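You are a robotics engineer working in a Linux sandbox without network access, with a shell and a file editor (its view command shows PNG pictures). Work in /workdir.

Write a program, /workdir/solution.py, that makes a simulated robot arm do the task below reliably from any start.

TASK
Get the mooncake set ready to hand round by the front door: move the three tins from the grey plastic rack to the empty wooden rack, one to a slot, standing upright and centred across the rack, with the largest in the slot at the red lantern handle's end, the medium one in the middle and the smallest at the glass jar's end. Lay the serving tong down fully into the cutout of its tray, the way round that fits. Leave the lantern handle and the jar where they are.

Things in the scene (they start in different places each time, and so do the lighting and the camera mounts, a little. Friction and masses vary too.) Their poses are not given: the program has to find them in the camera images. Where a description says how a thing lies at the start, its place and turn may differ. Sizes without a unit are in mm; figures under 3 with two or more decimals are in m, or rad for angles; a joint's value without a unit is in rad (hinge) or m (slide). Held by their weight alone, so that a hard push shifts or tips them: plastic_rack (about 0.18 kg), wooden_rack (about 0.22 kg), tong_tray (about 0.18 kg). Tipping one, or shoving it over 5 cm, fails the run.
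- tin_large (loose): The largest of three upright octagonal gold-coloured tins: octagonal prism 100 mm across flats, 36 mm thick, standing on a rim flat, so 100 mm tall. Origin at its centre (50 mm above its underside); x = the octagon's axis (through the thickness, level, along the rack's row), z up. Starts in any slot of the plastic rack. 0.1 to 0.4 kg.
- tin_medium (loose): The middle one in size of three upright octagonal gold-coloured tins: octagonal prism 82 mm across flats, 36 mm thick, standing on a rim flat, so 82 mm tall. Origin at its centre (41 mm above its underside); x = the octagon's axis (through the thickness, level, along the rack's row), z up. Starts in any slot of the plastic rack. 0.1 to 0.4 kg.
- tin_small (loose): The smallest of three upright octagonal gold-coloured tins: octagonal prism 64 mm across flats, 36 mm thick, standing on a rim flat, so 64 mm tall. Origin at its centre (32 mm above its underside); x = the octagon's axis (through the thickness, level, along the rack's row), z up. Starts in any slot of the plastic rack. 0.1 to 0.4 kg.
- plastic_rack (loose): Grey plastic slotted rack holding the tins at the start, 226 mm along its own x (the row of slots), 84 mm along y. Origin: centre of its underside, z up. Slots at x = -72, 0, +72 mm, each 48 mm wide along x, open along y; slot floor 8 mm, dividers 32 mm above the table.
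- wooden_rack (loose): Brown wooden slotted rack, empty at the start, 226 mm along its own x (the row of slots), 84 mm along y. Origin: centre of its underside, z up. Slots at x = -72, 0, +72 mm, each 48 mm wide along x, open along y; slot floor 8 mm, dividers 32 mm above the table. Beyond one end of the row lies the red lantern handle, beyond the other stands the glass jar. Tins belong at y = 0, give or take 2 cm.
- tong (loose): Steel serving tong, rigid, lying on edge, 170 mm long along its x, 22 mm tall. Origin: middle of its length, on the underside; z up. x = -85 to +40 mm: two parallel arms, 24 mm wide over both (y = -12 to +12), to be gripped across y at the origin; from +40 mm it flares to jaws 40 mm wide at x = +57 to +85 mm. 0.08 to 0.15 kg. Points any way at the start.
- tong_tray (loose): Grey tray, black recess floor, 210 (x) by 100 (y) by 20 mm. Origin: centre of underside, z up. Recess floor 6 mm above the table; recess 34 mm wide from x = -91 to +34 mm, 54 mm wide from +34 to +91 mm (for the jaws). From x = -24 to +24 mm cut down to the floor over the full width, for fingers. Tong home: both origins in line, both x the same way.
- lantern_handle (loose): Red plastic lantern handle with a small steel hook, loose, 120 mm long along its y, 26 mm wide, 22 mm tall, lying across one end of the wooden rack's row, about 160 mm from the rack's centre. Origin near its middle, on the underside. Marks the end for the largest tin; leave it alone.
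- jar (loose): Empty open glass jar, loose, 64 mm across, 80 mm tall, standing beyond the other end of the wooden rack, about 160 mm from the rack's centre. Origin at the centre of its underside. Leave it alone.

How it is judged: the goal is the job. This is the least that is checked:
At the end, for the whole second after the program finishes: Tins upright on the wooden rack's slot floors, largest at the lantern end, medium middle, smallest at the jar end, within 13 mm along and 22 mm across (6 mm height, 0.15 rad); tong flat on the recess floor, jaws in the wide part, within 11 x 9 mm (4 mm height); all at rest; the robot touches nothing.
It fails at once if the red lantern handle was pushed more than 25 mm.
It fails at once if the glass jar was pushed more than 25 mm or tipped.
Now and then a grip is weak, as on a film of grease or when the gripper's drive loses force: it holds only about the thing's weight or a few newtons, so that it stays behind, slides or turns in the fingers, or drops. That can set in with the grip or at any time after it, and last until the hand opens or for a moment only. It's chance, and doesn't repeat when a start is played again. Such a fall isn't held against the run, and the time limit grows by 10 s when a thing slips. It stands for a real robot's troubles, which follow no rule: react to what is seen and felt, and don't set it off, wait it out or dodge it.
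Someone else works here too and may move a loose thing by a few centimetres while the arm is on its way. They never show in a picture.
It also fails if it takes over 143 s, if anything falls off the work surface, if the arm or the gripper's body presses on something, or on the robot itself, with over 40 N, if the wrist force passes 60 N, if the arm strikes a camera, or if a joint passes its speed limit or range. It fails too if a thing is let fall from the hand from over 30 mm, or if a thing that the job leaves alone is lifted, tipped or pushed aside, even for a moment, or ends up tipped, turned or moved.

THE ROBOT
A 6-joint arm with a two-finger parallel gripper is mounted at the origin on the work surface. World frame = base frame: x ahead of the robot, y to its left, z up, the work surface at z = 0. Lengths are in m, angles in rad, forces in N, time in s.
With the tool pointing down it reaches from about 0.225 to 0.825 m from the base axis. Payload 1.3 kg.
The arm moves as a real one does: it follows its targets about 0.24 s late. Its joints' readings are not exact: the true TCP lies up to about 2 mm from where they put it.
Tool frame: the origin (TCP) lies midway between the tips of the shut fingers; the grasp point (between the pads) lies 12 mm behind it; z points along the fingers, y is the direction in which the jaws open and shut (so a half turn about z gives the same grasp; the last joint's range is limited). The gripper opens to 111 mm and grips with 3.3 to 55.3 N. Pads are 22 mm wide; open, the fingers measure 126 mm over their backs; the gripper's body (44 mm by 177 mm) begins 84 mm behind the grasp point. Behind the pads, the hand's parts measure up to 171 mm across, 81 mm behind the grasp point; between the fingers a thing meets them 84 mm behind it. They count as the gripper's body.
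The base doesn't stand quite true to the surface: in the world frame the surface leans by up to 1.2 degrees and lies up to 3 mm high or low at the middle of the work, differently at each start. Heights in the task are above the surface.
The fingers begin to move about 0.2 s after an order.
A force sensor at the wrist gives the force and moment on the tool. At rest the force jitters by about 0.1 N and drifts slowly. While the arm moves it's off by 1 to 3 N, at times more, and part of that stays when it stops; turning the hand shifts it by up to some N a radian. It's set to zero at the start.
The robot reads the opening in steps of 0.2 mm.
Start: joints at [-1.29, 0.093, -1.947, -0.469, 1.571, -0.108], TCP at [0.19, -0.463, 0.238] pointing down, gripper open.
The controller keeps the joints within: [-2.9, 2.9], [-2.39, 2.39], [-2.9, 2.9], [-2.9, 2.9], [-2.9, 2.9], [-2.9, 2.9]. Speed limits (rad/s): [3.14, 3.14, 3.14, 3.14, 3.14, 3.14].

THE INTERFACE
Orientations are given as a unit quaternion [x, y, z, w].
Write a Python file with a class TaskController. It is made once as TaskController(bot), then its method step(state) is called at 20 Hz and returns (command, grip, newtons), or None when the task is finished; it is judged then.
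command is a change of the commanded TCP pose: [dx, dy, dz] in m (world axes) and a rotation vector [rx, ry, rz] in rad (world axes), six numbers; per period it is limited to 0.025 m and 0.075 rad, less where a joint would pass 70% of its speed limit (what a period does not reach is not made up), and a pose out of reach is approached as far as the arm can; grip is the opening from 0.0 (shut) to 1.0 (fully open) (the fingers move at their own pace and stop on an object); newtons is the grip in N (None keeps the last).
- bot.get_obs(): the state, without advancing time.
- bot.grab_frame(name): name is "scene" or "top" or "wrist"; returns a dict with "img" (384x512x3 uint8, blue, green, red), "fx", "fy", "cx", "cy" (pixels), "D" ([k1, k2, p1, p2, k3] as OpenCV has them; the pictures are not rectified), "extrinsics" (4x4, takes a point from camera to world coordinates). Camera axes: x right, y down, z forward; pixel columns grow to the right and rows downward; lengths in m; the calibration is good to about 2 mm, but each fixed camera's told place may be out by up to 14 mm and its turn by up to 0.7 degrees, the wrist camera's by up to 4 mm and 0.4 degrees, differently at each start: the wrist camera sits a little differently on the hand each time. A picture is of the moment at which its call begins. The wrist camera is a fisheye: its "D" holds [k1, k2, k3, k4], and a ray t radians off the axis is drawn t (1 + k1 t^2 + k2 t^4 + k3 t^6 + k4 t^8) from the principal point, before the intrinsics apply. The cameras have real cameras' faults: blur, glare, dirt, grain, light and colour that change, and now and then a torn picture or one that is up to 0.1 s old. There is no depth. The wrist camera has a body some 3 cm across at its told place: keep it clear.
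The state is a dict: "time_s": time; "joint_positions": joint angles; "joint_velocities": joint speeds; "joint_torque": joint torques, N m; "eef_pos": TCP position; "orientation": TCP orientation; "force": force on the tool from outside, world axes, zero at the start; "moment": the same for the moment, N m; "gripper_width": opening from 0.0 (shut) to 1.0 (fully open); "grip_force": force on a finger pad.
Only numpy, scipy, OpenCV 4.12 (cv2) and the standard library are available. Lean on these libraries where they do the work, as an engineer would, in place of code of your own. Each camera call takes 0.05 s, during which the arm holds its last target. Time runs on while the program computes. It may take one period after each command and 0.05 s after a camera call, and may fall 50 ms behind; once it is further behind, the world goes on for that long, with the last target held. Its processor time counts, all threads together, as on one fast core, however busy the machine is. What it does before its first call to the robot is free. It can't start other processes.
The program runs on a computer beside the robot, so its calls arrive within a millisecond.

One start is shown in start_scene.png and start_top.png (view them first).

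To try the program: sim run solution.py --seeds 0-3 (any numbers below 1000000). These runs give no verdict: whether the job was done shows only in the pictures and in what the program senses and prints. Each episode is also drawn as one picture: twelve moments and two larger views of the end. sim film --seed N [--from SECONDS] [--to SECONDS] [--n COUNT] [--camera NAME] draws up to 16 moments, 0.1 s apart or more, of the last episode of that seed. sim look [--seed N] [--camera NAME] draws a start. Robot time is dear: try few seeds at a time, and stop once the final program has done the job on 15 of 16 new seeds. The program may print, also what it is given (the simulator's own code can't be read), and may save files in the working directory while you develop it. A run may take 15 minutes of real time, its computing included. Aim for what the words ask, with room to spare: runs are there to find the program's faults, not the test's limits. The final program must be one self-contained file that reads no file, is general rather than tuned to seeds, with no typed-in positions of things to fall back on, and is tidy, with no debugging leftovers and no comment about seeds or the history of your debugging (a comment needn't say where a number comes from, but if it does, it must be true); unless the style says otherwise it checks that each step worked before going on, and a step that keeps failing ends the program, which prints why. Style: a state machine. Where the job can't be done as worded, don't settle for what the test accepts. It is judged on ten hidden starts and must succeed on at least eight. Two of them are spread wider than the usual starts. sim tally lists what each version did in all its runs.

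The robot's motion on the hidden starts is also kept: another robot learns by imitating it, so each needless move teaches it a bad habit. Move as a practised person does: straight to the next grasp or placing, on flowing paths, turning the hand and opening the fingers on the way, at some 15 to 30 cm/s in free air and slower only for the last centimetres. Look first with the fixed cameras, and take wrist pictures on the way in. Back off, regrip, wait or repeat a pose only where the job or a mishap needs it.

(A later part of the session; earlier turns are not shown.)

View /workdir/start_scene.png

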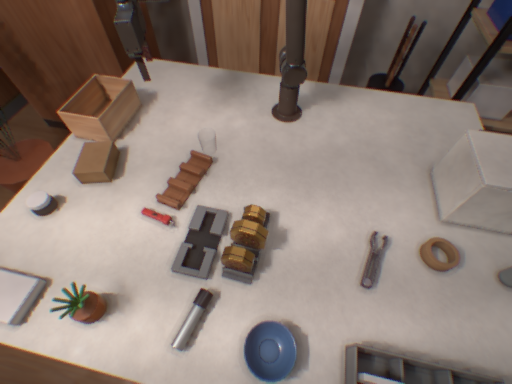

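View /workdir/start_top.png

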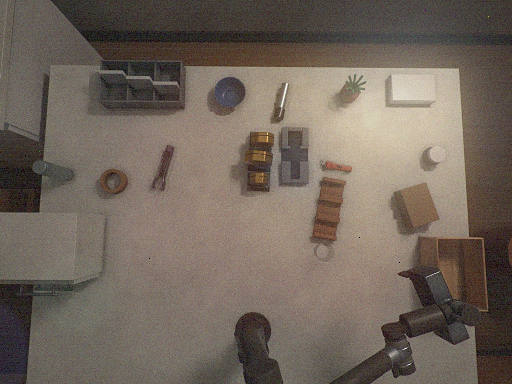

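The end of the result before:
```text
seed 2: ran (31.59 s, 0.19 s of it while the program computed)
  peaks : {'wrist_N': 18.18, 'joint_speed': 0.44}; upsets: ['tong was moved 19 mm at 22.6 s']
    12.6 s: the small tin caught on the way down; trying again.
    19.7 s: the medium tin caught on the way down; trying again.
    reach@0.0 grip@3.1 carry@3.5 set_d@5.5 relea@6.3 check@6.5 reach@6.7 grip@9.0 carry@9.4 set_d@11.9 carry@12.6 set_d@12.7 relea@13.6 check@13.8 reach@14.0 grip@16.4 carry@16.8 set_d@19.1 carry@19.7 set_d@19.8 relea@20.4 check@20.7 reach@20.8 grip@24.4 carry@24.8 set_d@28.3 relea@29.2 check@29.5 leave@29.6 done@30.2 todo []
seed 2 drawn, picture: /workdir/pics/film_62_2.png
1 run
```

View /workdir/pics/film_62_2.png

```bash
cd /workdir; python3 dev/tr.py 2 0 14.2
```

```bash
cd /workdir; python3 dev/tr.py 2 21 31
```

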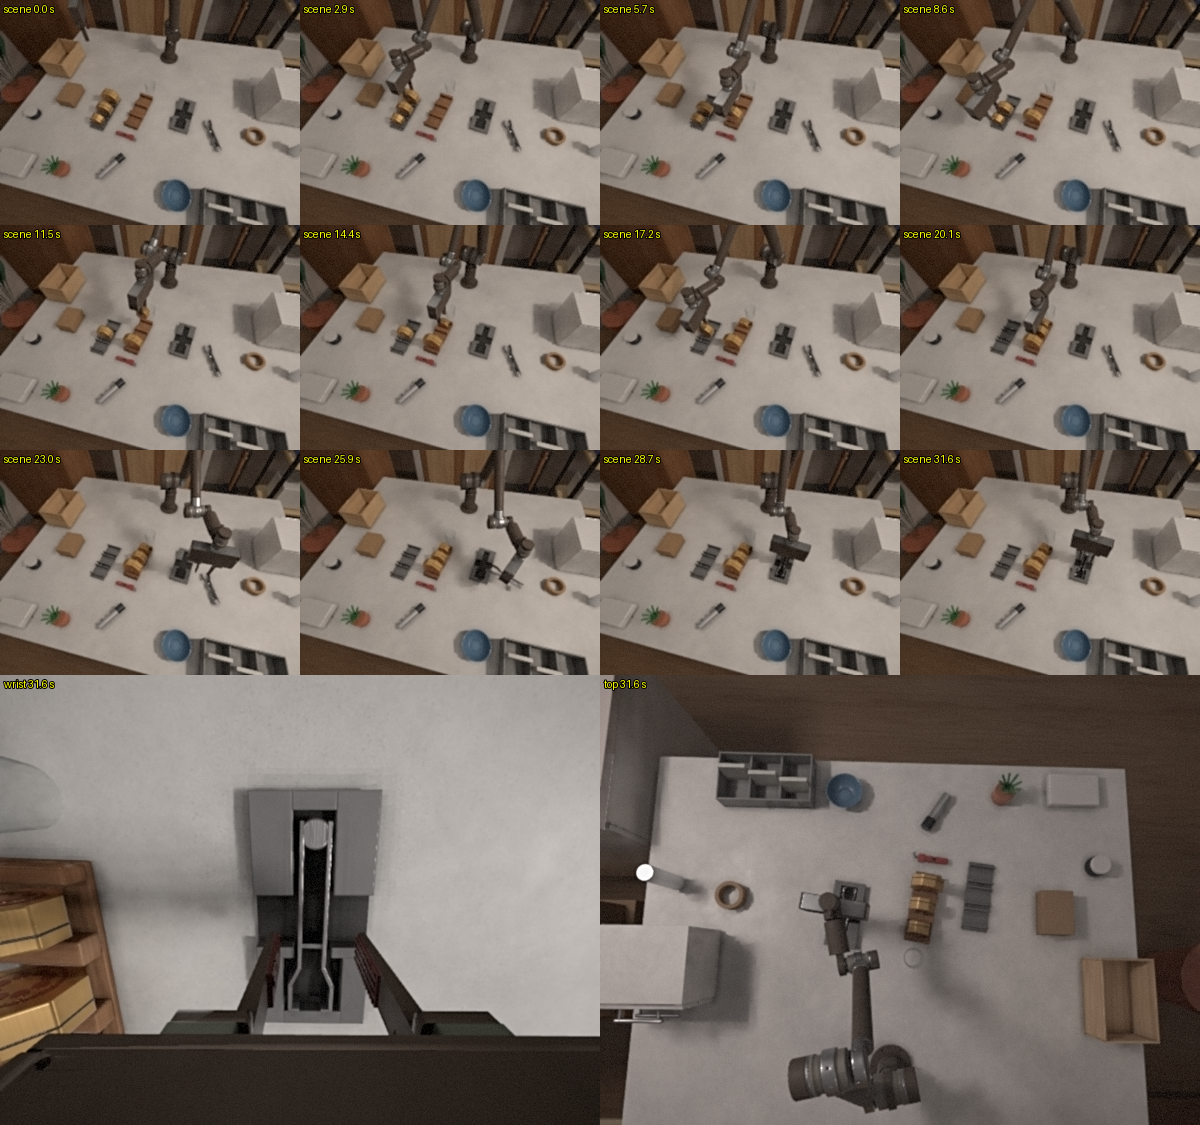

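```text
0.00 REACH [ 199.6 -453.7  230.7  -68.3] [ 191.9 -459.2  230.7  -67.5] tr [0. 0. 0.] F [0. 0. 0.] w111.0 g0 1031ms
0.39 REACH [ 205.4 -449.6  230.7  -68.9] [ 192.  -459.3  230.8  -67.5] tr [ 0.1 -0.1  0.1] F [ 0.1  0.1 -0.3] w111.0 g0 3ms
0.44 REACH [ 213.1 -444.   230.7  -69.7] [ 192.2 -459.4  231.   -67.6] tr [ 0.1 -0.1  0.1] F [ 0.2 -0.3  0. ] w111.0 g0 4ms
0.49 REACH [ 222.8 -437.1  230.7  -70.8] [ 192.3 -459.3  231.   -67.9] tr [ 0.1 -0.1  0.2] F [ 0.1 -0.4 -0.2] w111.0 g0 3ms
0.54 REACH [ 234.4 -428.8  230.7  -72. ] [ 192.7 -459.1  232.   -68.6] tr [-0.1 -0.3  0.3] F [ 0.1 -0.1 -0.7] w111.0 g0 4ms
0.59 REACH [ 245.9 -420.6  230.7  -73.2] [ 193.1 -459.7  234.9  -69.3] tr [-0.9 -1.   0.9] F [-0.8 -0.9  0.6] w111.0 g0 6ms
0.64 REACH [ 257.5 -412.3  230.7  -74.5] [ 200.4 -456.4  236.7  -69.9] tr [-1.1 -1.7  1.7] F [-0.8 -0.1  0.8] w111.0 g0 4ms
0.69 REACH [ 269.1 -404.   230.7  -75.7] [ 209.3 -450.7  236.8  -70.6] tr [-1.  -2.1  2.4] F [0.2 0.2 0. ] w111.0 g0 6ms
0.74 REACH [ 280.7 -395.7  230.7  -76.9] [ 218.  -444.6  236.4  -71.4] tr [-0.8 -2.4  3. ] F [-0.4 -0.5 -0.2] w111.0 g0 4ms
0.79 REACH [ 292.2 -387.4  230.7  -78.2] [ 226.2 -438.4  236.2  -72.3] tr [-0.9 -2.7  3.4] F [-0.3 -0.6  0.6] w107.6 g0 5ms
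0.84 REACH [ 303.8 -379.2  230.7  -79.4] [ 236.6 -431.2  235.9  -73.3] tr [-0.9 -3.1  3.8] F [-0.  -0.3  0.2] w101.1 g0 4ms
0.89 REACH [ 315.4 -370.9  230.7  -80.6] [ 247.9 -423.3  235.4  -74.3] tr [-0.8 -3.4  4.2] F [ 0.5 -0.9  0.6] w93.8 g0 3ms
0.94 REACH [ 327.  -362.6  230.7  -81.8] [ 259.7 -415.   234.9  -75.4] tr [-0.6 -3.7  4.5] F [-0.6 -0.4  0.4] w86.1 g0 4ms
0.99 REACH [ 338.5 -354.3  230.7  -83.1] [ 271.6 -406.5  234.5  -76.5] tr [-0.4 -3.9  4.8] F [0.1 0.1 0.7] w78.2 g0 4ms
1.04 REACH [ 350.1 -346.   229.8  -84.3] [ 283.6 -397.9  234.   -77.6] tr [-0. -4.  5.] F [-0.4 -0.5  0.5] w70.2 g0 5ms
1.09 REACH [ 361.7 -337.8  227.2  -85.5] [ 295.5 -389.1  233.8  -78.8] tr [ 0.4 -4.1  5.2] F [ 0.4 -0.5  0. ] w62.9 g0 4ms
1.14 REACH [ 373.3 -329.5  223.5  -86.8] [ 306.9 -380.6  234.1  -80. ] tr [ 0.7 -4.1  5.5] F [-0.3 -0.9  0.8] w59.8 g0 4ms
1.19 REACH [ 384.8 -321.2  219.   -88. ] [ 318.2 -371.9  234.4  -81.2] tr [ 1.  -4.1  5.9] F [-0.8 -1.1  0.6] w58.6 g0 5ms
1.24 REACH [ 396.  -313.2  213.9  -89.2] [ 329.7 -363.1  234.4  -82.3] tr [ 1.2 -4.1  6.3] F [-0.3 -0.2  0.6] w58.2 g0 4ms
1.29 REACH [ 406.3 -305.8  208.4  -90.3] [ 341.4 -354.1  232.9  -83.5] tr [ 1.5 -3.9  6.6] F [ 0.3 -1.3  0.7] w58.1 g0 3ms
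1.34 REACH [ 415.7 -299.1  202.6  -91.3] [ 353.1 -344.9  230.1  -84.6] tr [ 1.8 -3.7  6.7] F [-0.1 -0.8 -0.7] w58.1 g0 4ms
1.39 REACH [ 424.3 -292.9  196.6  -92.2] [ 365.1 -335.8  226.9  -85.6] tr [ 2.1 -3.4  6.9] F [ 0.  -0.9 -0.5] w58.1 g0 3ms
      1.44 fit REACH large tin [ 466.4 -265.5   54.5  173.4] q 0.34 52ms
1.44 REACH [ 438.4 -283.8  182.2  -93.7] [ 377.1 -326.7  223.   -86.6] tr [ 2.6 -3.   6.9] F [ 0.2  0.2 -0.4] w58.1 g0 72ms
1.54 REACH [ 443.7 -280.3  175.3  -94.2] [ 396.8 -312.3  213.6  -88.7] tr [ 2.9 -2.7  7.1] F [ 0.2 -0.  -0.8] w58.1 g0 4ms
      1.59 fit REACH large tin [ 466.3 -265.5   54.5  173.1] q 0.35 52ms
1.59 REACH [ 452.9 -274.3  162.3  -95.3] [ 405.4 -306.2  209.3  -89.6] tr [ 2.8 -2.7  7.4] F [-0.4  1.   0.1] w58.1 g0 74ms
1.69 REACH [ 456.  -272.3  156.5  -95.7] [ 422.1 -295.7  198.1  -91.3] tr [ 3.2 -2.7  7.6] F [ 0.7 -0.2 -0.3] w58.1 g0 4ms
      1.74 fit REACH large tin [ 466.3 -265.6   55.4  173.2] q 0.38 15ms
1.74 REACH [ 461.2 -268.9  145.6  -96.3] [ 428.  -291.2  191.6  -92.1] tr [ 3.1 -2.8  7.8] F [-0.7 -0.5 -0.1] w58.1 g0 34ms
1.84 REACH [ 462.7 -267.9  141.   -96.4] [ 439.9 -283.2  178.4  -93.4] tr [ 3.1 -2.8  7.9] F [ 1.  -0.1 -0.3] w58.1 g0 4ms
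      1.89 fit REACH large tin [ 466.4 -265.6   55.3  173.2] q 0.34 19ms
1.89 REACH [ 464.9 -266.5  133.   -96.6] [ 444.  -280.1  172.1  -94. ] tr [ 2.9 -2.9  8. ] F [-0.6 -0.3  0.6] w58.1 g0 37ms
1.99 REACH [ 465.4 -266.2  130.   -96.7] [ 451.9 -274.8  160.   -94.9] tr [ 2.7 -3.   8.1] F [-0.4  0.2 -0.5] w58.1 g0 6ms
      2.04 fit REACH large tin [ 466.4 -265.6   55.1  173.3] q 0.36 20ms
2.04 REACH [ 466.  -265.8  124.9  -96.7] [ 454.4 -272.9  154.5  -95.3] tr [ 2.5 -3.1  8.2] F [-0.3 -0.4  0. ] w58.1 g0 38ms
2.14 REACH [ 466.2 -265.7  123.4  -96.8] [ 458.8 -270.2  144.7  -95.7] tr [ 2.2 -3.2  8.4] F [ 0.  -0.4  0.2] w58.1 g0 6ms
      2.19 fit REACH large tin [ 466.3 -265.7   55.1  173.2] q 0.36 15ms
2.19 REACH [ 466.3 -265.6  120.9  -96.8] [ 459.7 -269.2  140.2  -95.9] tr [ 1.9 -3.3  8.4] F [-0.3  0.   0.2] w58.1 g0 38ms
2.29 REACH [ 466.3 -265.6  117.2  -96.8] [ 460.9 -267.6  132.3  -96.1] tr [ 1.2 -3.4  8.3] F [ 0.2 -0.2 -0.3] w58.1 g0 5ms
      2.34 fit REACH large tin [ 466.3 -265.8   55.1  173.1] q 0.37 16ms
2.34 REACH [ 466.3 -265.6  101.3  -96.8] [ 461.2 -267.1  129.3  -96.2] tr [ 0.9 -3.4  8.2] F [-0.3 -0.3  0.1] w58.1 g0 34ms
2.44 REACH [ 466.3 -265.6   94.9  -96.8] [ 462.1 -266.6  124.3  -96.3] tr [ 0.3 -3.5  8. ] F [-0.4 -0.5  0.1] w58.1 g0 4ms
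      2.49 fit REACH large tin [ 466.3 -265.8   55.1  173.2] q 0.38 16ms
2.49 REACH [ 466.3 -265.7   83.6  -96.8] [ 462.6 -266.6  121.7  -96.4] tr [ 0.  -3.5  7.9] F [-0.6 -0.2  0.6] w58.1 g0 35ms
2.59 REACH [ 466.3 -265.7   79.4  -96.8] [ 463.1 -266.4  111.2  -96.5] tr [-0.5 -3.6  7.1] F [-0.1 -0.3  0.1] w58.1 g0 4ms
      2.64 fit REACH large tin [ 466.3 -265.9   55.3  173.2] q 0.38 16ms
2.64 REACH [ 466.3 -265.8   72.3  -96.8] [ 463.  -266.1  105.6  -96.5] tr [-0.7 -3.6  6.9] F [-0.5 -0.4 -0.2] w58.1 g0 36ms
2.74 REACH [ 466.3 -265.8   69.9  -96.8] [ 463.7 -266.3   94.7  -96.6] tr [-1.1 -3.7  6.5] F [ 0.2 -0.1 -0.5] w58.1 g0 4ms
2.79 REACH [ 466.3 -265.8   68.1  -96.8] [ 463.7 -266.1   89.7  -96.6] tr [-1.3 -3.8  6.5] F [-0.4 -0.3 -0.7] w58.1 g0 5ms
2.84 REACH [ 466.3 -265.8   66.7  -96.8] [ 464.4 -266.2   85.6  -96.6] tr [-1.4 -3.8  6.4] F [-0.1 -0.5 -0.2] w58.1 g0 4ms
2.89 REACH [ 466.3 -265.8   65.6  -96.8] [ 464.5 -266.1   81.4  -96.7] tr [-1.5 -3.8  6.4] F [-0.7 -0.2 -0.2] w58.1 g0 4ms
2.94 REACH [ 466.3 -265.8   64.8  -96.8] [ 464.6 -265.8   77.7  -96.7] tr [-1.6 -3.8  6.4] F [-0.3 -0.3 -0.3] w58.1 g0 4ms
2.99 REACH [ 466.3 -265.8   64.2  -96.8] [ 464.8 -265.7   74.8  -96.7] tr [-1.7 -3.8  6.5] F [ 0.1 -0.6  0.1] w58.1 g0 5ms
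3.04 REACH [ 466.3 -265.8   63.8  -96.8] [ 465.  -265.7   72.6  -96.7] tr [-1.8 -3.8  6.6] F [-0.  -0.6  0.3] w58.1 g0 4ms
3.09 GRIP [ 466.3 -265.8   63.6  -96.8] [ 465.2 -265.7   70.7  -96.7] tr [-1.9 -3.7  6.7] F [-0.1 -0.3  0.1] w58.1 g0 5ms
3.14 GRIP [ 466.3 -265.8   63.4  -96.8] [ 465.4 -265.6   69.2  -96.7] tr [-1.9 -3.7  6.7] F [-0.2 -0.6  0.2] w58.1 g0 3ms
3.19 GRIP [ 466.3 -265.8   63.3  -96.8] [ 465.5 -265.6   68.   -96.7] tr [-1.9 -3.7  6.7] F [-0.2 -0.5  0.2] w58.1 g0 3ms
3.24 GRIP [ 466.3 -265.8   63.2  -96.8] [ 465.6 -265.6   67.1  -96.7] tr [-1.9 -3.7  6.7] F [-0.1 -0.7  0.2] w58.1 g0 3ms
3.29 GRIP [ 466.3 -265.8   63.2  -96.8] [ 465.7 -265.6   66.3  -96.8] tr [-1.9 -3.7  6.7] F [-0.  -0.6  0.1] w58.1 g0 3ms
3.34 GRIP [ 466.3 -265.8   63.1  -96.8] [ 465.8 -265.6   65.8  -96.8] tr [-1.9 -3.7  6.7] F [ 0.1 -0.6  0.4] w54.5 g0 3ms
3.39 GRIP [ 466.3 -265.8   63.1  -96.8] [ 465.8 -265.6   65.4  -96.8] tr [-1.9 -3.7  6.7] F [ 0.  -0.5  0.3] w48.2 g0 3ms
3.44 GRIP [ 466.3 -265.8   63.1  -96.8] [ 465.8 -265.6   65.1  -96.8] tr [-1.9 -3.7  6.7] F [-0.  -0.4  0.4] w40.8 g0 3ms
3.49 CARRY [ 466.3 -265.8   65.6  -96.8] [ 465.9 -265.6   65.   -96.8] tr [-1.9 -3.7  6.7] F [ 0.  -0.5 -0.1] w35.9 g22 8ms
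3.54 CARRY [ 466.3 -265.8   70.6  -96.8] [ 465.9 -265.6   64.9  -96.8] tr [-1.9 -3.7  6.9] F [-0.7 -0.   1.7] w35.9 g22 4ms
3.59 CARRY [ 466.3 -265.8   78.   -96.8] [ 465.9 -265.6   64.9  -96.8] tr [-2.  -3.7  7.1] F [-0.9  0.   1.9] w35.9 g22 4ms
3.64 CARRY [ 466.3 -265.8   88.   -96.8] [ 465.9 -265.6   64.9  -96.8] tr [-2.  -3.7  7.3] F [-0.9  0.1  2.1] w35.9 g22 4ms
3.69 CARRY [ 467.6 -263.7  100.5  -96.9] [ 465.9 -265.5   65.   -96.8] tr [-2.1 -3.6  7.3] F [ 1.3 -1.5  1.1] w35.9 g22 4ms
3.74 CARRY [ 470.2 -259.4  112.6  -97. ] [ 463.9 -264.3   65.1  -96.8] tr [-2.4 -3.4  7.1] F [ 0.7 -1.4 -0.8] w35.9 g22 4ms
3.79 CARRY [ 473.8 -253.7  123.4  -97.1] [ 460.8 -261.9   65.9  -96.8] tr [-3.2 -2.9  6.4] F [-0.5 -1.5 -5.2] w35.9 g22 4ms
3.84 CARRY [ 477.2 -248.1  132.9  -97.2] [ 459.9 -259.8   70.4  -96.8] tr [-4.  -2.1  5.6] F [-0.6  0.1 -5. ] w35.9 g22 4ms
3.89 CARRY [ 479.8 -243.8  141.2  -97.3] [ 460.6 -259.4   78.5  -96.9] tr [-4.6 -1.5  5. ] F [-0.7 -0.1 -4.1] w35.9 g22 3ms
3.94 CARRY [ 483.7 -237.4  148.4  -97.4] [ 462.4 -259.1   88.3  -97. ] tr [-5.1 -1.1  4.5] F [ 0.3 -0.2 -3.6] w35.9 g22 4ms
3.99 CARRY [ 489.  -228.9  154.5  -97.6] [ 464.6 -258.1   98.4  -97.2] tr [-5.5 -1.2  4.1] F [ 0.1 -0.2 -3.5] w35.9 g22 3ms
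4.04 CARRY [ 495.5 -218.2  159.5  -97.8] [ 467.  -256.3  108.2  -97.4] tr [-5.9 -1.5  3.7] F [ 0.6 -1.2 -3.7] w35.9 g22 3ms
4.09 CARRY [ 503.3 -205.5  163.6  -98.1] [ 470.1 -253.3  117.5  -97.6] tr [-6.3 -1.8  3.3] F [ 0.1 -1.1 -3.5] w35.9 g22 4ms
4.14 CARRY [ 511.2 -192.7  166.9  -98.3] [ 473.3 -249.9  126.   -97.9] tr [-6.6 -2.3  2.9] F [-1.4 -1.8 -3.2] w35.9 g22 3ms
4.19 CARRY [ 518.5 -180.8  169.5  -98.6] [ 478.2 -243.5  133.8  -98. ] tr [-6.8 -2.5  2.5] F [-1.  -0.9 -2.7] w35.9 g22 3ms
4.24 CARRY [ 525.3 -169.8  169.5  -98.8] [ 484.2 -235.   140.6  -98.1] tr [-6.8 -2.6  2.1] F [-0.4 -1.1 -3.1] w35.9 g22 3ms
4.29 CARRY [ 531.5 -159.7  167.1  -99. ] [ 490.7 -225.5  146.5  -98.2] tr [-6.7 -2.6  1.6] F [-0.2 -0.4 -3.3] w35.9 g22 3ms
4.34 CARRY [ 537.1 -150.5  163.3  -99.2] [ 497.7 -215.2  151.6  -98.4] tr [-6.7 -2.7  1.2] F [-0.1 -0.7 -2.9] w35.9 g22 3ms
4.39 CARRY [ 542.2 -142.2  159.1  -99.3] [ 505.  -204.2  155.6  -98.5] tr [-6.5 -2.8  0.7] F [-1.1 -0.9 -3. ] w35.9 g22 3ms
4.44 CARRY [ 546.7 -134.8  154.7  -99.5] [ 512.4 -192.5  158.2  -98.6] tr [-6.4 -2.8  0.2] F [ 0.4 -0.9 -3.3] w35.9 g22 3ms
4.49 CARRY [ 550.7 -128.2  150.2  -99.6] [ 519.3 -179.9  160.5  -98.7] tr [-6.2 -2.5 -0.1] F [-1.4  0.3 -3.1] w35.9 g22 3ms
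4.54 CARRY [ 554.3 -122.5  145.7  -99.7] [ 526.5 -168.5  162.6  -98.6] tr [-6.  -2.1 -0. ] F [-0.7 -0.7 -2.2] w35.9 g22 3ms
      4.59 fit CARRY large tin [490.3 -89.7  -4.9 -10. ] q 0.31 63ms
4.59 CARRY [ 557.3 -113.5  134.4  -99.9] [ 532.9 -156.7  162.5  -98.5] tr [-5.6 -1.4  0.2] F [ 0.5  0.2 -2. ] w35.9 g22 92ms
4.69 CARRY [ 558.3 -110.5  129.5  -99.9] [ 540.3 -140.9  156.2  -98.8] tr [-5.9 -0.7  0.2] F [-0.4 -0.7 -3.1] w35.9 g22 3ms
      4.74 fit CARRY large tin [490.2 -89.9  -4.6 -10. ] q 0.32 64ms
4.74 CARRY [ 559.9 -106.   120.4  -99.9] [ 543.8 -134.6  153.2  -99. ] tr [-6.2 -0.5  0.3] F [-0.2 -0.6 -3. ] w35.9 g22 94ms
4.84 CARRY [ 560.3 -104.8  116.8 -100. ] [ 551.6 -123.6  146.4  -99.2] tr [-6.  -0.2  0.6] F [ 0.5  0.9 -3.5] w35.9 g22 5ms
      4.89 fit CARRY large tin [489.9 -90.4  -4.5  -9.8] q 0.34 7ms
4.89 CARRY [ 560.8 -103.1  110.5 -100. ] [ 554.1 -120.3  142.7  -99.3] tr [-5.9 -0.3  0.9] F [-0.6 -0.4 -3.4] w35.9 g22 39ms
4.99 CARRY [ 561.  -102.8  108.3 -100. ] [ 559.8 -114.9  135.8  -99.6] tr [-5.1 -0.8  2. ] F [-0.2 -0.3 -4.1] w35.9 g22 3ms
      5.04 fit CARRY large tin [489.7 -90.3  -5.2  -9.7] q 0.34 11ms
5.04 CARRY [ 560.9 -102.5  104.7  -99.8] [ 561.9 -112.7  132.5  -99.6] tr [-4.6 -1.1  2.7] F [-1.   0.1 -3.9] w35.9 g22 40ms
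5.14 CARRY [ 560.9 -102.5  102.3  -99.8] [ 565.7 -110.5  127.1  -99.8] tr [-3.2 -1.9  4.4] F [ 0.1 -0.8 -2.9] w35.9 g22 4ms
      5.19 fit CARRY large tin [489.7 -90.5  -5.   -9.8] q 0.33 11ms
5.19 CARRY [ 560.7 -102.5   98.4  -99.8] [ 565.7 -109.1  123.5  -99.8] tr [-2.7 -2.3  5.1] F [ 0.2 -0.4 -3.5] w35.9 g22 41ms
5.29 CARRY [ 560.7 -102.5   97.4  -99.8] [ 564.2 -106.9  115.8  -99.8] tr [-2.4 -2.7  5.7] F [-0.3 -0.  -3.9] w35.9 g22 4ms
      5.34 fit CARRY large tin [489.7 -90.7  -5.   -9.9] q 0.34 11ms
5.34 CARRY [ 560.7 -102.5   95.8  -99.8] [ 563.5 -106.1  112.6  -99.8] tr [-2.2 -2.9  6. ] F [-0.5 -0.3 -3.6] w35.9 g22 42ms
5.44 CARRY [ 560.6 -102.6   95.5  -99.8] [ 562.5 -104.9  106.9  -99.8] tr [-2.1 -3.1  6.4] F [-0.4 -0.2 -3.3] w35.9 g22 4ms
      5.49 fit CARRY large tin [489.5 -90.6  -5.2  -9.8] q 0.33 11ms
5.49 SET_D [ 560.6 -102.7   89.5  -99.8] [ 561.8 -104.5  104.4  -99.8] tr [-2.1 -3.2  6.5] F [-0.5 -0.2 -3.6] w35.9 g22 42ms
5.59 SET_D [ 560.6 -102.7   86.5  -99.8] [ 561.2 -103.9  101.   -99.8] tr [-2.1 -3.2  6.5] F [-0.5 -0.  -3.4] w35.9 g22 3ms
5.64 SET_D [ 560.6 -102.7   83.5  -99.8] [ 561.1 -103.7   99.7  -99.8] tr [-2.1 -3.2  6.5] F [-0.4 -0.1 -3.1] w35.9 g22 3ms
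5.69 SET_D [ 560.6 -102.7   80.5  -99.8] [ 561.4 -103.6   98.   -99.8] tr [-2.1 -3.2  6.5] F [ 0.2 -0.3 -2.9] w35.9 g22 3ms
5.74 SET_D [ 560.6 -102.7   77.5  -99.8] [ 561.2 -103.5   95.4  -99.8] tr [-2.1 -3.2  6.5] F [ 0.1 -0.6 -2.9] w35.9 g22 3ms
5.79 SET_D [ 560.6 -102.7   74.5  -99.8] [ 560.8 -103.3   92.3  -99.8] tr [-2.1 -3.2  6.5] F [-0.2 -0.1 -3.4] w35.9 g22 3ms
5.84 SET_D [ 560.6 -102.7   71.6  -99.8] [ 560.5 -103.2   89.2  -99.8] tr [-2.1 -3.2  6.5] F [-0.4 -0.3 -3.1] w35.9 g22 3ms
5.89 SET_D [ 560.6 -102.7   69.2  -99.8] [ 560.5 -103.2   86.3  -99.8] tr [-2.1 -3.2  6.5] F [-0.1 -0.7 -3.2] w35.9 g22 3ms
5.94 SET_D [ 560.6 -102.7   67.1  -99.9] [ 560.5 -103.2   83.4  -99.8] tr [-2.1 -3.2  6.5] F [-0.4 -0.5 -3.3] w35.9 g22 3ms
5.99 SET_D [ 560.6 -102.7   65.5  -99.9] [ 560.5 -103.2   80.4  -99.8] tr [-2.1 -3.2  6.5] F [-0.2 -0.3 -3.4] w35.9 g22 3ms
6.04 SET_D [ 560.6 -102.7   64.2  -99.9] [ 560.4 -103.1   77.5  -99.8] tr [-2.1 -3.2  6.5] F [-0.4 -0.  -3.3] w35.9 g22 3ms
6.09 SET_D [ 560.6 -102.7   63.3  -99.9] [ 560.3 -103.1   74.8  -99.8] tr [-2.1 -3.2  6.5] F [-0.5 -0.3 -3.4] w35.9 g22 3ms
6.14 SET_D [ 560.6 -102.7   62.6  -99.9] [ 560.3 -103.1   72.5  -99.8] tr [-2.1 -3.2  6.5] F [-0.3 -0.4 -3.5] w35.9 g22 3ms
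6.19 SET_D [ 560.6 -102.7   61.8  -99.9] [ 560.3 -103.    70.4  -99.8] tr [-2.1 -3.2  6.5] F [-0.3 -0.3 -3.4] w35.9 g22 3ms
6.24 SET_D [ 560.6 -102.7   61.1  -99.9] [ 560.3 -103.    68.7  -99.8] tr [-2.1 -3.2  6.5] F [-0.2 -0.5 -3.5] w35.9 g22 3ms
6.29 RELEA [ 560.6 -102.7   67.5  -99.9] [ 560.6 -103.1   67.5  -99.8] tr [-2.1 -3.2  6.5] F [-1.9 -0.   3.2] w35.9 g22 3ms
6.34 RELEA [ 560.6 -102.7   67.5  -99.9] [ 561.6 -103.4   67.6  -99.8] tr [-2.1 -3.2  6.5] F [-1.6 -0.1  2.9] w35.9 g22 1ms
6.39 RELEA [ 560.6 -102.7   67.5  -99.9] [ 562.1 -103.5   67.6  -99.8] tr [-2.1 -3.2  6.5] F [-0.1 -0.5 -0.3] w35.9 g22 1ms
6.44 RELEA [ 560.6 -102.7   67.5  -99.9] [ 562.1 -103.5   67.6  -99.8] tr [-2.1 -3.2  6.5] F [-0.6 -0.4  1.6] w35.9 g22 1ms
6.49 RELEA [ 560.6 -102.7   67.5  -99.9] [ 562.1 -103.5   67.6  -99.8] tr [-2.1 -3.2  6.5] F [-0.4 -0.5  0.4] w35.9 g22 1ms
      6.54 fit CHECK large tin [ 563.4 -104.3   55.8  169.1] q 0.36 31ms
6.54 CHECK [ 560.6 -102.7   77.5  -99.9] [ 561.9 -103.4   67.4  -99.8] tr [-2.1 -3.2  6.5] F [ 0.4 -0.5  0.2] w39.3 g0 39ms
6.64 CHECK [ 560.6 -102.7   85.   -99.9] [ 560.8 -103.1   66.6  -99.8] tr [-2.1 -3.3  6.5] F [-0.6 -0.4  0.1] w52.8 g0 1ms
      6.69 fit CHECK large tin [ 562.8 -104.3   56.1  170.1] q 0.36 44ms
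6.69 REACH [ 560.6 -102.7  103.5  -99.9] [ 560.3 -103.    66.3  -99.8] tr [-2.2 -3.4  6.4] F [ 0.4 -0.5  0. ] w56.2 g0 69ms
6.79 REACH [ 561.2 -105.1  110.2  -99.8] [ 557.5 -102.2   69.   -99.8] tr [-3.  -3.2  6. ] F [ 0.3 -0.1 -0.5] w57.7 g0 4ms
< truncated lines 131-148 >
...118.7  -98.8] [ 592.1 -225.8  135.3  -98.9] tr [-1.8 -3.3  8.6] F [-0.3 -0.6  0.5] w58.1 g0 32ms
7.74 REACH [ 604.5 -280.5  115.8  -98.8] [ 596.1 -243.5  132.4  -98.9] tr [-1.9 -3.3  8.7] F [ 0.  -0.8 -0.1] w58.1 g0 4ms
      7.79 fit REACH small tin [ 606.2 -288.7   37.8  171.2] q 0.32 20ms
7.79 REACH [ 605.4 -284.9  110.8  -98.8] [ 597.3 -251.1  130.2  -98.9] tr [-2.  -3.1  8.8] F [-0.8 -0.1  0.2] w58.1 g0 36ms
7.89 REACH [ 605.7 -286.   108.7  -98.8] [ 600.4 -264.4  124.4  -98.9] tr [-2.  -3.3  8.6] F [-0.3 -1.2  0.3] w58.1 g0 4ms
      7.94 fit REACH small tin [ 606.2 -288.7   37.6  171.2] q 0.34 16ms
7.94 REACH [ 606.  -287.7  105.6  -98.8] [ 601.1 -269.6  121.2  -99. ] tr [-2.1 -3.3  8.5] F [-0.7 -0.6  0.1] w58.1 g0 35ms
8.04 REACH [ 606.  -288.1  104.6  -98.8] [ 602.  -277.6  114.7  -99. ] tr [-2.6 -3.5  7.9] F [-0.3 -0.1  0. ] w58.1 g0 4ms
      8.09 fit REACH small tin [ 606.1 -288.8   37.7  171.4] q 0.35 15ms
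8.09 REACH [ 606.1 -288.5  103.   -98.8] [ 602.3 -280.6  111.9  -99. ] tr [-2.8 -3.5  7.7] F [-0.5 -0.3  0.5] w58.1 g0 36ms
8.19 REACH [ 606.1 -288.6   99.8  -98.8] [ 603.8 -285.   108.4  -99. ] tr [-2.9 -3.8  7.5] F [ 0.  -0.7  0.2] w58.1 g0 4ms
      8.24 fit REACH small tin [ 606.2 -288.8   38.2  171.3] q 0.35 16ms
8.24 REACH [ 606.2 -288.7   83.2  -98.7] [ 604.4 -286.1  107.1  -99. ] tr [-3.  -3.9  7.4] F [-0.4 -0.4 -0. ] w58.1 g0 37ms
8.34 REACH [ 606.2 -288.8   76.4  -98.7] [ 605.7 -287.2  104.6  -98.9] tr [-2.9 -3.8  7.3] F [-0.2 -0.4  0.3] w58.1 g0 4ms
      8.39 fit REACH small tin [ 606.2 -288.9   38.3  171.4] q 0.34 16ms
8.39 REACH [ 606.2 -288.8   64.2  -98.6] [ 606.6 -287.5  103.1  -98.8] tr [-2.7 -3.8  7.2] F [-0.4 -0.3  0.3] w58.1 g0 36ms
8.49 REACH [ 606.2 -288.8   59.6  -98.6] [ 609.9 -287.7   95.9  -98.6] tr [-1.7 -3.6  7.3] F [ 0.4 -1.2 -0.1] w58.1 g0 4ms
      8.54 fit REACH small tin [ 606.2 -288.7   37.7  171.3] q 0.34 16ms
8.54 REACH [ 606.2 -288.8   51.7  -98.7] [ 610.9 -286.9   91.   -98.5] tr [-1.1 -3.4  7.5] F [ 0.1 -0.3  0.3] w58.1 g0 37ms
8.64 REACH [ 606.2 -288.8   49.1  -98.7] [ 610.  -286.6   78.2  -98.4] tr [-0.5 -2.9  7.5] F [ 0.7 -0.7 -0.1] w58.1 g0 5ms
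8.69 REACH [ 606.2 -288.8   46.9  -98.7] [ 608.3 -287.3   71.8  -98.5] tr [-0.5 -2.9  7.4] F [-0.3 -0.7 -0.6] w58.1 g0 5ms
8.74 REACH [ 606.2 -288.8   45.2  -98.7] [ 607.7 -287.8   66.6  -98.6] tr [-0.5 -2.8  7.1] F [ 0.4 -0.5 -0.3] w58.1 g0 5ms
8.79 REACH [ 606.2 -288.8   43.9  -98.7] [ 607.2 -287.9   61.8  -98.6] tr [-0.5 -2.8  7.1] F [ 0.2 -0.4  0.5] w58.1 g0 5ms
8.84 REACH [ 606.2 -288.8   42.9  -98.7] [ 606.2 -288.3   57.4  -98.7] tr [-0.7 -2.9  7. ] F [-0.5 -0.5  0.3] w58.1 g0 4ms
8.89 REACH [ 606.2 -288.8   42.2  -98.7] [ 605.5 -288.8   53.8  -98.7] tr [-0.8 -2.9  7. ] F [-0.3 -0.4 -0. ] w58.1 g0 4ms
8.94 REACH [ 606.2 -288.8   41.7  -98.7] [ 605.2 -289.1   51.1  -98.8] tr [-1. -3.  7.] F [-0.3 -0.4 -0.2] w58.1 g0 3ms
8.99 REACH [ 606.2 -288.8   41.4  -98.7] [ 605.  -289.3   49.   -98.8] tr [-1.1 -3.1  7. ] F [-0.5 -0.4  0.3] w58.1 g0 3ms
9.04 GRIP [ 606.2 -288.8   41.2  -98.7] [ 604.9 -289.4   47.3  -98.8] tr [-1.3 -3.2  7.1] F [-0.3 -0.5  0.2] w58.1 g0 6ms
9.09 GRIP [ 606.2 -288.8   41.   -98.7] [ 604.9 -289.5   46.   -98.8] tr [-1.3 -3.2  7.1] F [-0.3 -0.5  0.1] w58.1 g0 2ms
9.14 GRIP [ 606.2 -288.8   40.9  -98.7] [ 604.9 -289.5   44.9  -98.8] tr [-1.3 -3.2  7.1] F [-0.1 -0.6  0.1] w58.1 g0 2ms
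9.19 GRIP [ 606.2 -288.8   40.9  -98.7] [ 605.  -289.5   44.1  -98.8] tr [-1.3 -3.2  7.1] F [-0.1 -0.5  0. ] w58.1 g0 2ms
9.24 GRIP [ 606.2 -288.8   40.8  -98.7] [ 605.  -289.6   43.4  -98.8] tr [-1.3 -3.2  7.1] F [-0.2 -0.4 -0. ] w58.1 g0 4ms
9.29 GRIP [ 606.2 -288.8   40.8  -98.7] [ 605.  -289.6   42.9  -98.8] tr [-1.3 -3.2  7.1] F [-0.1 -0.5  0.1] w54.5 g0 3ms
9.34 GRIP [ 606.2 -288.8   40.8  -98.7] [ 605.  -289.6   42.6  -98.8] tr [-1.3 -3.2  7.1] F [-0.1 -0.4  0.2] w48.2 g0 3ms
9.39 GRIP [ 606.2 -288.8   40.7  -98.7] [ 605.  -289.6   42.3  -98.8] tr [-1.3 -3.2  7.1] F [-0.1 -0.5  0.3] w40.8 g0 3ms
9.44 CARRY [ 606.2 -288.8   43.2  -98.7] [ 605.1 -289.6   42.3  -98.8] tr [-1.3 -3.2  7.1] F [ 0.6 -0.9 -0.8] w35.9 g22 50ms
9.49 CARRY [ 606.2 -288.8   48.2  -98.7] [ 605.2 -289.7   42.2  -98.8] tr [-1.4 -3.3  7.3] F [-0.6 -0.3  1.5] w35.9 g22 3ms
9.54 CARRY [ 606.2 -288.8   55.7  -98.7] [ 605.2 -289.7   42.3  -98.8] tr [-1.6 -3.4  7.5] F [-0.4 -0.5  0.9] w35.9 g22 4ms
9.59 CARRY [ 606.2 -288.8   65.7  -98.7] [ 605.2 -289.6   42.3  -98.8] tr [-1.7 -3.5  7.6] F [-0.4 -0.5  0.8] w35.9 g22 5ms
9.64 CARRY [ 604.5 -287.    78.2  -98.7] [ 605.1 -289.6   42.3  -98.8] tr [-1.8 -3.6  7.6] F [ 0.4 -0.9  1.4] w35.9 g22 4ms
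9.69 CARRY [ 602.6 -284.8   90.7  -98.7] [ 604.  -289.    42.3  -98.8] tr [-2.  -3.5  7.3] F [ 1.3 -1.4  0.8] w35.9 g22 4ms
9.74 CARRY [ 600.6 -282.5  102.9  -98.7] [ 601.  -287.4   42.9  -98.7] tr [-2.8 -3.3  6.6] F [ 1.4 -1.8 -5.6] w35.9 g22 3ms
9.79 CARRY [ 598.5 -280.3  113.9  -98.7] [ 599.3 -286.    47.   -98.1] tr [-3.6 -2.8  5.7] F [ 0.3 -0.7 -4.1] w35.9 g22 5ms
9.84 CARRY [ 594.9 -276.1  124.   -98.7] [ 598.8 -285.8   56.1  -98.5] tr [-4.4 -2.6  5.1] F [ 0.4 -0.4 -2.5] w35.9 g22 5ms
9.89 CARRY [ 589.5 -270.2  132.9  -98.8] [ 598.4 -285.8   67.1  -98.4] tr [-4.9 -2.5  4.8] F [ 0.7 -0.8 -1.8] w35.9 g22 4ms
9.94 CARRY [ 582.5 -262.4  140.7  -98.8] [ 597.1 -285.3   78.   -98.5] tr [-5.4 -2.6  4.6] F [-0.2 -1.3 -2.1] w35.9 g22 4ms
9.99 CARRY [ 573.8 -252.7  147.3  -98.9] [ 595.6 -284.    88.9  -98.5] tr [-5.9 -2.7  4.4] F [-0.8 -0.2 -1.6] w35.9 g22 4ms
10.04 CARRY [ 563.8 -241.5  152.8  -98.9] [ 594.9 -282.3  101.1  -98.6] tr [-6.2 -2.9  4.4] F [ 0.2 -0.6 -1.7] w35.9 g22 5ms
10.09 CARRY [ 553.8 -230.3  157.4  -99. ] [ 593.4 -279.3  113.9  -98.7] tr [-6.3 -3.2  4.8] F [ 1.1 -1.5 -0.4] w35.9 g22 4ms
10.14 CARRY [ 543.8 -219.1  161.1  -99.1] [ 589.5 -274.5  124.7  -98.8] tr [-6.3 -3.4  5.3] F [ 0.7 -1.1 -0.9] w35.9 g22 4ms
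10.19 CARRY [ 533.8 -208.   164.   -99.1] [ 583.1 -267.9  133.   -98.9] tr [-6.5 -3.6  5.6] F [-0.1 -1.5 -1.3] w35.9 g22 4ms
10.24 CARRY [ 523.8 -196.8  166.2  -99.2] [ 575.6 -260.1  140.   -99.1] tr [-6.8 -3.8  5.9] F [-0.3 -1.7 -1.2] w35.9 g22 4ms
10.29 CARRY [ 513.8 -185.6  167.9  -99.3] [ 567.5 -251.3  146.4  -99.2] tr [-7. -4.  6.] F [ 0.5 -1.6 -1.6] w35.9 g22 3ms
10.34 CARRY [ 503.8 -174.4  169.   -99.3] [ 558.8 -241.5  151.9  -99.3] tr [-7.3 -4.3  6.2] F [ 0.2 -0.9 -1. ] w35.9 g22 2ms
10.39 CARRY [ 493.8 -163.3  169.9  -99.4] [ 549.5 -230.7  155.9  -99.3] tr [-7.5 -4.4  6.3] F [-0.5 -0.8 -1.1] w35.9 g22 3ms
10.44 CARRY [ 484.4 -152.7  170.5  -99.4] [ 540.2 -219.1  159.   -99.3] tr [-7.8 -4.4  6.2] F [-0.3 -0.6 -1.6] w35.9 g22 3ms
10.49 CARRY [ 475.6 -143.   170.9  -99.5] [ 531.2 -207.3  161.9  -99.3] tr [-7.9 -4.3  6.2] F [-0.4 -0.6 -1.5] w35.9 g22 3ms
10.54 CARRY [ 467.7 -134.   171.1  -99.5] [ 522.3 -195.3  164.4  -99.3] tr [-8.  -4.   6.2] F [-0.  -0.3 -1.8] w35.9 g22 4ms
10.59 CARRY [ 460.4 -125.9  171.1  -99.6] [ 513.4 -183.1  166.3  -99.2] tr [-7.9 -3.6  6.2] F [-0.3 -0.6 -1.6] w35.9 g22 4ms
10.64 CARRY [ 453.8 -118.6  170.2  -99.6] [ 504.6 -170.8  167.6  -99.1] tr [-7.7 -3.1  6.2] F [ 0.3  0.  -2.3] w35.9 g22 4ms
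      10.69 fit CARRY small tin [491.1 -88.9  -6.3 -10.3] q 0.33 67ms
10.69 CARRY [ 442.6 -104.8  166.2  -99.8] [ 495.8 -160.   168.7  -99.1] tr [-7.5 -2.6  6.2] F [ 0.6  1.4 -1.5] w35.9 g22 99ms
10.79 CARRY [438.4 -99.5 163.  -99.9] [ 479.  -143.1  169.9  -99.2] tr [-7.1 -2.5  6.2] F [-1.  -0.3 -1.5] w35.9 g22 4ms
      10.84 fit CARRY small tin [491.4 -89.1  -6.6 -10.1] q 0.34 79ms
10.84 CARRY [ 431.   -90.5  156.2 -100. ] [ 472.8 -134.9  169.9  -99.3] tr [-6.7 -2.4  6.2] F [ 0.4 -0.3 -1.5] w35.9 g22 107ms
10.94 CARRY [ 428.5  -87.4  152.8 -100. ] [ 459.  -121.8  167.8  -99.5] tr [-6.5 -2.6  5.9] F [-0.8 -0.5 -1.2] w35.9 g22 4ms
      10.99 fit CARRY small tin [491.9 -89.4  -7.  -10.2] q 0.31 8ms
10.99 CARRY [ 424.4  -82.3  146.3 -100.1] [ 454.  -114.5  166.1  -99.6] tr [-6.2 -2.6  5.8] F [ 0.2 -0.2 -1.5] w35.9 g22 30ms
11.09 CARRY [ 423.3  -80.9  143.4 -100.1] [ 444.1 -103.5  161.   -99.7] tr [-5.8 -2.7  5.5] F [-0.9 -0.2 -1.4] w35.9 g22 4ms
      11.14 fit CARRY small tin [492.5 -89.5  -8.   -9.9] q 0.33 11ms
11.14 CARRY [ 421.8  -78.9  138.3 -100.1] [440.  -99.  158.2 -99.8] tr [-5.5 -2.8  5.4] F [-0.6 -0.  -1.9] w35.9 g22 44ms
11.24 CARRY [ 421.5  -78.5  136.5 -100.1] [ 433.5  -91.5  152.3 -100. ] tr [-5.1 -3.   5.2] F [-0.5 -0.3 -1.5] w35.9 g22 4ms
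      11.29 fit CARRY small tin [492.8 -89.7  -8.1  -9.7] q 0.32 16ms
11.29 CARRY [ 421.4  -78.2  133.5 -100. ] [ 431.   -88.9  149.6 -100.1] tr [-4.9 -3.2  5.2] F [-0.7 -0.2 -1.6] w35.9 g22 44ms
11.39 CARRY [ 421.4  -78.1  129.5 -100. ] [ 427.8  -84.3  145.5 -100.2] tr [-4.5 -3.4  5.5] F [-0.6 -0.6 -1.8] w35.9 g22 4ms
      11.44 fit CARRY small tin [492.9 -90.1  -8.   -9.6] q 0.33 11ms
11.44 CARRY [421.6 -78.4 112.3 -99.8] [ 426.7  -82.8  144.1 -100.2] tr [-4.2 -3.5  5.8] F [-0.3 -0.5 -1.8] w35.9 g22 40ms
11.54 CARRY [421.6 -78.4 105.3 -99.8] [ 426.1  -80.8  141.9 -100.2] tr [-3.5 -3.6  6.8] F [ 0.1 -0.6 -1. ] w35.9 g22 4ms
      11.59 fit CARRY small tin [492.9 -90.   -7.9  -9.7] q 0.33 11ms
11.59 CARRY [421.7 -78.7  92.9 -99.7] [ 425.9  -80.3  139.3 -100.1] tr [-3.2 -3.7  7.2] F [-0.4 -0.2 -0.7] w35.9 g22 43ms
11.69 CARRY [421.7 -78.8  88.2 -99.7] [ 424.9  -79.4  127.5 -100.1] tr [-2.7 -3.8  7.1] F [-0.3 -0.4 -2.1] w35.9 g22 3ms
      11.74 fit CARRY small tin [493.  -90.3  -7.4  -9.6] q 0.33 11ms
11.74 CARRY [421.8 -79.   72.7 -99.6] [ 424.2  -79.1  121.3 -100. ] tr [-2.6 -3.8  7.2] F [-0.7  0.2 -1.2] w35.9 g22 41ms
11.84 CARRY [421.8 -79.   66.6 -99.6] [424.  -79.1 108.5 -99.9] tr [-2.3 -3.9  7.3] F [ 0.  -1.  -1.9] w35.9 g22 4ms
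      11.89 fit CARRY small tin [493.  -90.3  -7.   -9.7] q 0.32 14ms
11.89 SET_D [421.8 -79.1  60.6 -99.7] [423.7 -78.8 102.6 -99.9] tr [-2.1 -3.9  7.4] F [-0.8 -0.4 -1.1] w35.9 g22 45ms
11.99 SET_D [421.8 -79.1  57.6 -99.7] [423.7 -79.2  88.9 -99.8] tr [-2.1 -3.9  7.4] F [-0.2 -0.7 -1.4] w35.9 g22 3ms
12.04 SET_D [421.8 -79.1  54.6 -99.7] [423.1 -78.6  82.5 -99.7] tr [-2.1 -3.9  7.4] F [-0.5  0.  -2. ] w35.9 g22 3ms
12.09 SET_D [421.8 -79.1  51.6 -99.7] [423.3 -78.8  77.3 -99.7] tr [-2.1 -3.9  7.4] F [-0.3 -0.1 -1.6] w35.9 g22 3ms
12.14 SET_D [421.8 -79.1  48.6 -99.7] [423.2 -78.9  72.4 -99.7] tr [-2.1 -3.9  7.4] F [-0.1 -0.4 -2. ] w35.9 g22 3ms
12.19 SET_D [421.8 -79.1  45.6 -99.7] [423.1 -78.6  68.  -99.7] tr [-2.1 -3.9  7.4] F [ 0.2 -0.4 -1.5] w35.9 g22 3ms
12.24 SET_D [421.8 -79.1  43.1 -99.7] [423.1 -78.8  64.  -99.7] tr [-2.1 -3.9  7.4] F [ 0.1 -0.6 -1.9] w35.9 g22 3ms
12.29 SET_D [421.8 -79.1  41.  -99.7] [423.1 -78.7  60.4 -99.7] tr [-2.1 -3.9  7.4] F [-0.1 -0.6 -1.5] w35.9 g22 3ms
12.34 SET_D [421.8 -79.1  39.4 -99.7] [423.1 -78.7  56.9 -99.7] tr [-2.1 -3.9  7.4] F [ 0.1 -0.5 -1.3] w35.9 g22 3ms
12.39 SET_D [421.8 -79.1  38.1 -99.7] [422.9 -78.8  53.4 -99.7] tr [-2.1 -3.9  7.4] F [-0.2 -0.5 -1.5] w35.9 g22 2ms
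12.44 SET_D [421.8 -79.1  37.2 -99.7] [422.6 -78.5  50.1 -99.7] tr [-2.1 -3.9  7.4] F [ 0.1 -0.3 -1.5] w35.9 g22 3ms
12.49 SET_D [421.8 -79.1  36.5 -99.7] [422.4 -78.6  47.2 -99.7] tr [-2.1 -3.9  7.4] F [-0.1 -0.9 -1.8] w35.9 g22 3ms
12.54 SET_D [421.8 -79.1  35.7 -99.7] [422.3 -78.5  44.8 -99.7] tr [-2.1 -3.9  7.4] F [-0.2 -0.5 -1.8] w35.9 g22 3ms
      12.59 fit CARRY small tin [493.1 -90.9  -5.7  -9.8] q 0.29 75ms
12.59 CARRY [422.  -79.5  54.8 -99.8] [424.2 -79.2  44.8 -99.6] tr [-2.1 -3.9  7.4] F [-1.5 -0.4  7.3] w35.9 g22 148ms
12.69 CARRY [422.  -79.5  62.3 -99.8] [426.7 -80.3  44.7 -99.9] tr [-0.8 -4.2  9. ] F [-4.9  0.8 18.9] w35.9 g22 3ms
      12.74 fit CARRY small tin [494.7 -91.3  -6.1  -9.6] q 0.29 76ms
12.74 SET_D [423.  -80.   67.3 -99.7] [427.1 -80.5  44.8 -99.8] tr [-0.2 -4.4  9.8] F [-2.5  0.1 15.5] w35.9 g22 106ms
12.84 SET_D [423.2 -80.1  67.3 -99.7] [420.8 -78.6  44.8 -99.9] tr [-0.2 -4.4  9.8] F [-0.8  0.3 -0.8] w35.9 g22 3ms
12.89 SET_D [423.3 -80.1  64.8 -99.6] [418.1 -77.6  46.3 -99.8] tr [-0.2 -4.4  9.8] F [-0.6  0.1 -2.8] w35.9 g22 3ms
12.94 SET_D [423.4 -80.2  61.8 -99.6] [417.2 -76.6  49.4 -99.8] tr [-0.2 -4.4  9.8] F [-0.5  0.1 -1.4] w35.9 g22 3ms
12.99 SET_D [423.4 -80.2  58.8 -99.6] [417.1 -76.9  52.3 -99.7] tr [-0.2 -4.4  9.8] F [-0.3 -0.6 -1.4] w35.9 g22 3ms
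13.04 SET_D [423.5 -80.2  55.8 -99.6] [417.5 -77.2  54.5 -99.7] tr [-0.2 -4.4  9.8] F [-0.3 -0.4 -1.4] w35.9 g22 3ms
13.09 SET_D [423.5 -80.2  52.8 -99.6] [418.4 -77.   55.9 -99.6] tr [-0.2 -4.4  9.8] F [-0.  -0.1 -1.3] w35.9 g22 3ms
13.14 SET_D [423.5 -80.2  49.8 -99.6] [418.9 -77.3  56.1 -99.6] tr [-0.2 -4.4  9.8] F [ 0.1 -0.5 -1.6] w35.9 g22 3ms
13.19 SET_D [423.5 -80.2  46.9 -99.6] [418.8 -77.5  56.1 -99.6] tr [-0.2 -4.4  9.8] F [-0.7 -0.6 -2.1] w35.9 g22 3ms
13.24 SET_D [423.5 -80.2  44.5 -99.6] [420.2 -78.   56.4 -99.5] tr [-0.2 -4.4  9.8] F [-0.3 -0.2 -1.5] w35.9 g22 4ms
13.29 SET_D [423.5 -80.2  42.5 -99.6] [421.6 -78.7  55.7 -99.6] tr [-0.2 -4.4  9.8] F [ 0.1 -0.1 -0.7] w35.9 g22 3ms
13.34 SET_D [423.5 -80.2  40.9 -99.6] [422.1 -79.   53.4 -99.6] tr [-0.2 -4.4  9.8] F [-0.3 -0.4 -2. ] w35.9 g22 3ms
13.39 SET_D [423.5 -80.2  39.7 -99.6] [423.  -79.5  51.3 -99.6] tr [-0.2 -4.4  9.8] F [-0.1 -0.4 -1.8] w35.9 g22 3ms
13.44 SET_D [423.5 -80.2  38.8 -99.6] [424.  -80.   49.3 -99.6] tr [-0.2 -4.4  9.8] F [-0.1 -0.4 -1.5] w35.9 g22 3ms
13.49 SET_D [423.5 -80.2  38.1 -99.6] [424.4 -80.2  47.1 -99.6] tr [-0.2 -4.4  9.8] F [ 0.1 -0.3 -1.4] w35.9 g22 3ms
13.54 SET_D [423.5 -80.2  37.3 -99.6] [423.9 -80.1  44.7 -99.6] tr [-0.2 -4.4  9.8] F [-0.9 -0.2  0.4] w35.9 g22 3ms
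13.59 RELEA [423.5 -80.2  44.6 -99.6] [425.6 -80.8  44.6 -99.6] tr [-0.2 -4.4  9.8] F [-3.5  0.4 11.8] w35.9 g22 3ms
13.64 RELEA [423.5 -80.2  44.6 -99.6] [426.9 -81.4  44.7 -99.6] tr [-0.2 -4.4  9.8] F [-3.   0.5 14.9] w35.9 g22 1ms
13.69 RELEA [423.5 -80.2  44.6 -99.6] [427.4 -81.7  44.7 -99.9] tr [-0.2 -4.4  9.8] F [-4.7  1.2 18.3] w35.9 g22 1ms
13.74 RELEA [423.5 -80.2  44.6 -99.6] [427.4 -81.7  44.7 -99.9] tr [-0.2 -4.4  9.8] F [-3.9  0.8 16.1] w35.9 g22 1ms
13.79 RELEA [423.5 -80.2  44.6 -99.6] [427.4 -81.7  44.7 -99.9] tr [-0.2 -4.4  9.8] F [-3.9  0.7 17.1] w35.9 g22 1ms
      13.84 fit CHECK small tin [427.3 -80.6  39.6 168.5] q 0.31 48ms
13.84 CHECK [423.5 -80.2  54.6 -99.6] [424.4 -80.3  41.4 -99.9] tr [-0.2 -4.4  9.8] F [ 1.3 -1.  -1.4] w39.3 g1 62ms
13.94 CHECK [423.5 -80.2  62.1 -99.6] [422.9 -80.3  41.  -99.8] tr [-0.4 -4.4  9. ] F [ 0.7 -0.6  1.2] w52.8 g0 1ms
      13.99 fit CHECK small tin [425.4 -79.4  37.5 169.4] q 0.29 51ms
13.99 REACH [423.5 -80.2  80.9 -99.6] [420.9 -79.3  39.9 -99.8] tr [-0.7 -4.3  8.5] F [-0.6 -0.5 -1.4] w56.2 g0 79ms
14.09 REACH [424.8 -82.4  87.8 -99.6] [419.7 -78.7  45.8 -99.7] tr [-1.7 -3.9  8.4] F [ 0.5 -0.6  0.5] w57.7 g0 5ms
14.14 REACH [427.3 -86.7  93.7 -99.6] [418.2 -78.1  49.3 -99.7] tr [-2.3 -3.6  8.1] F [ 0.2 -0.1 -0.8] w57.9 g0 4ms
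14.19 REACH [431.2 -93.1  98.8 -99.5] [417.8 -78.   55.4 -99.7] tr [-2.8 -3.4  8.2] F [-1.1 -0.3 -0.2] w57.9 g0 3ms
```

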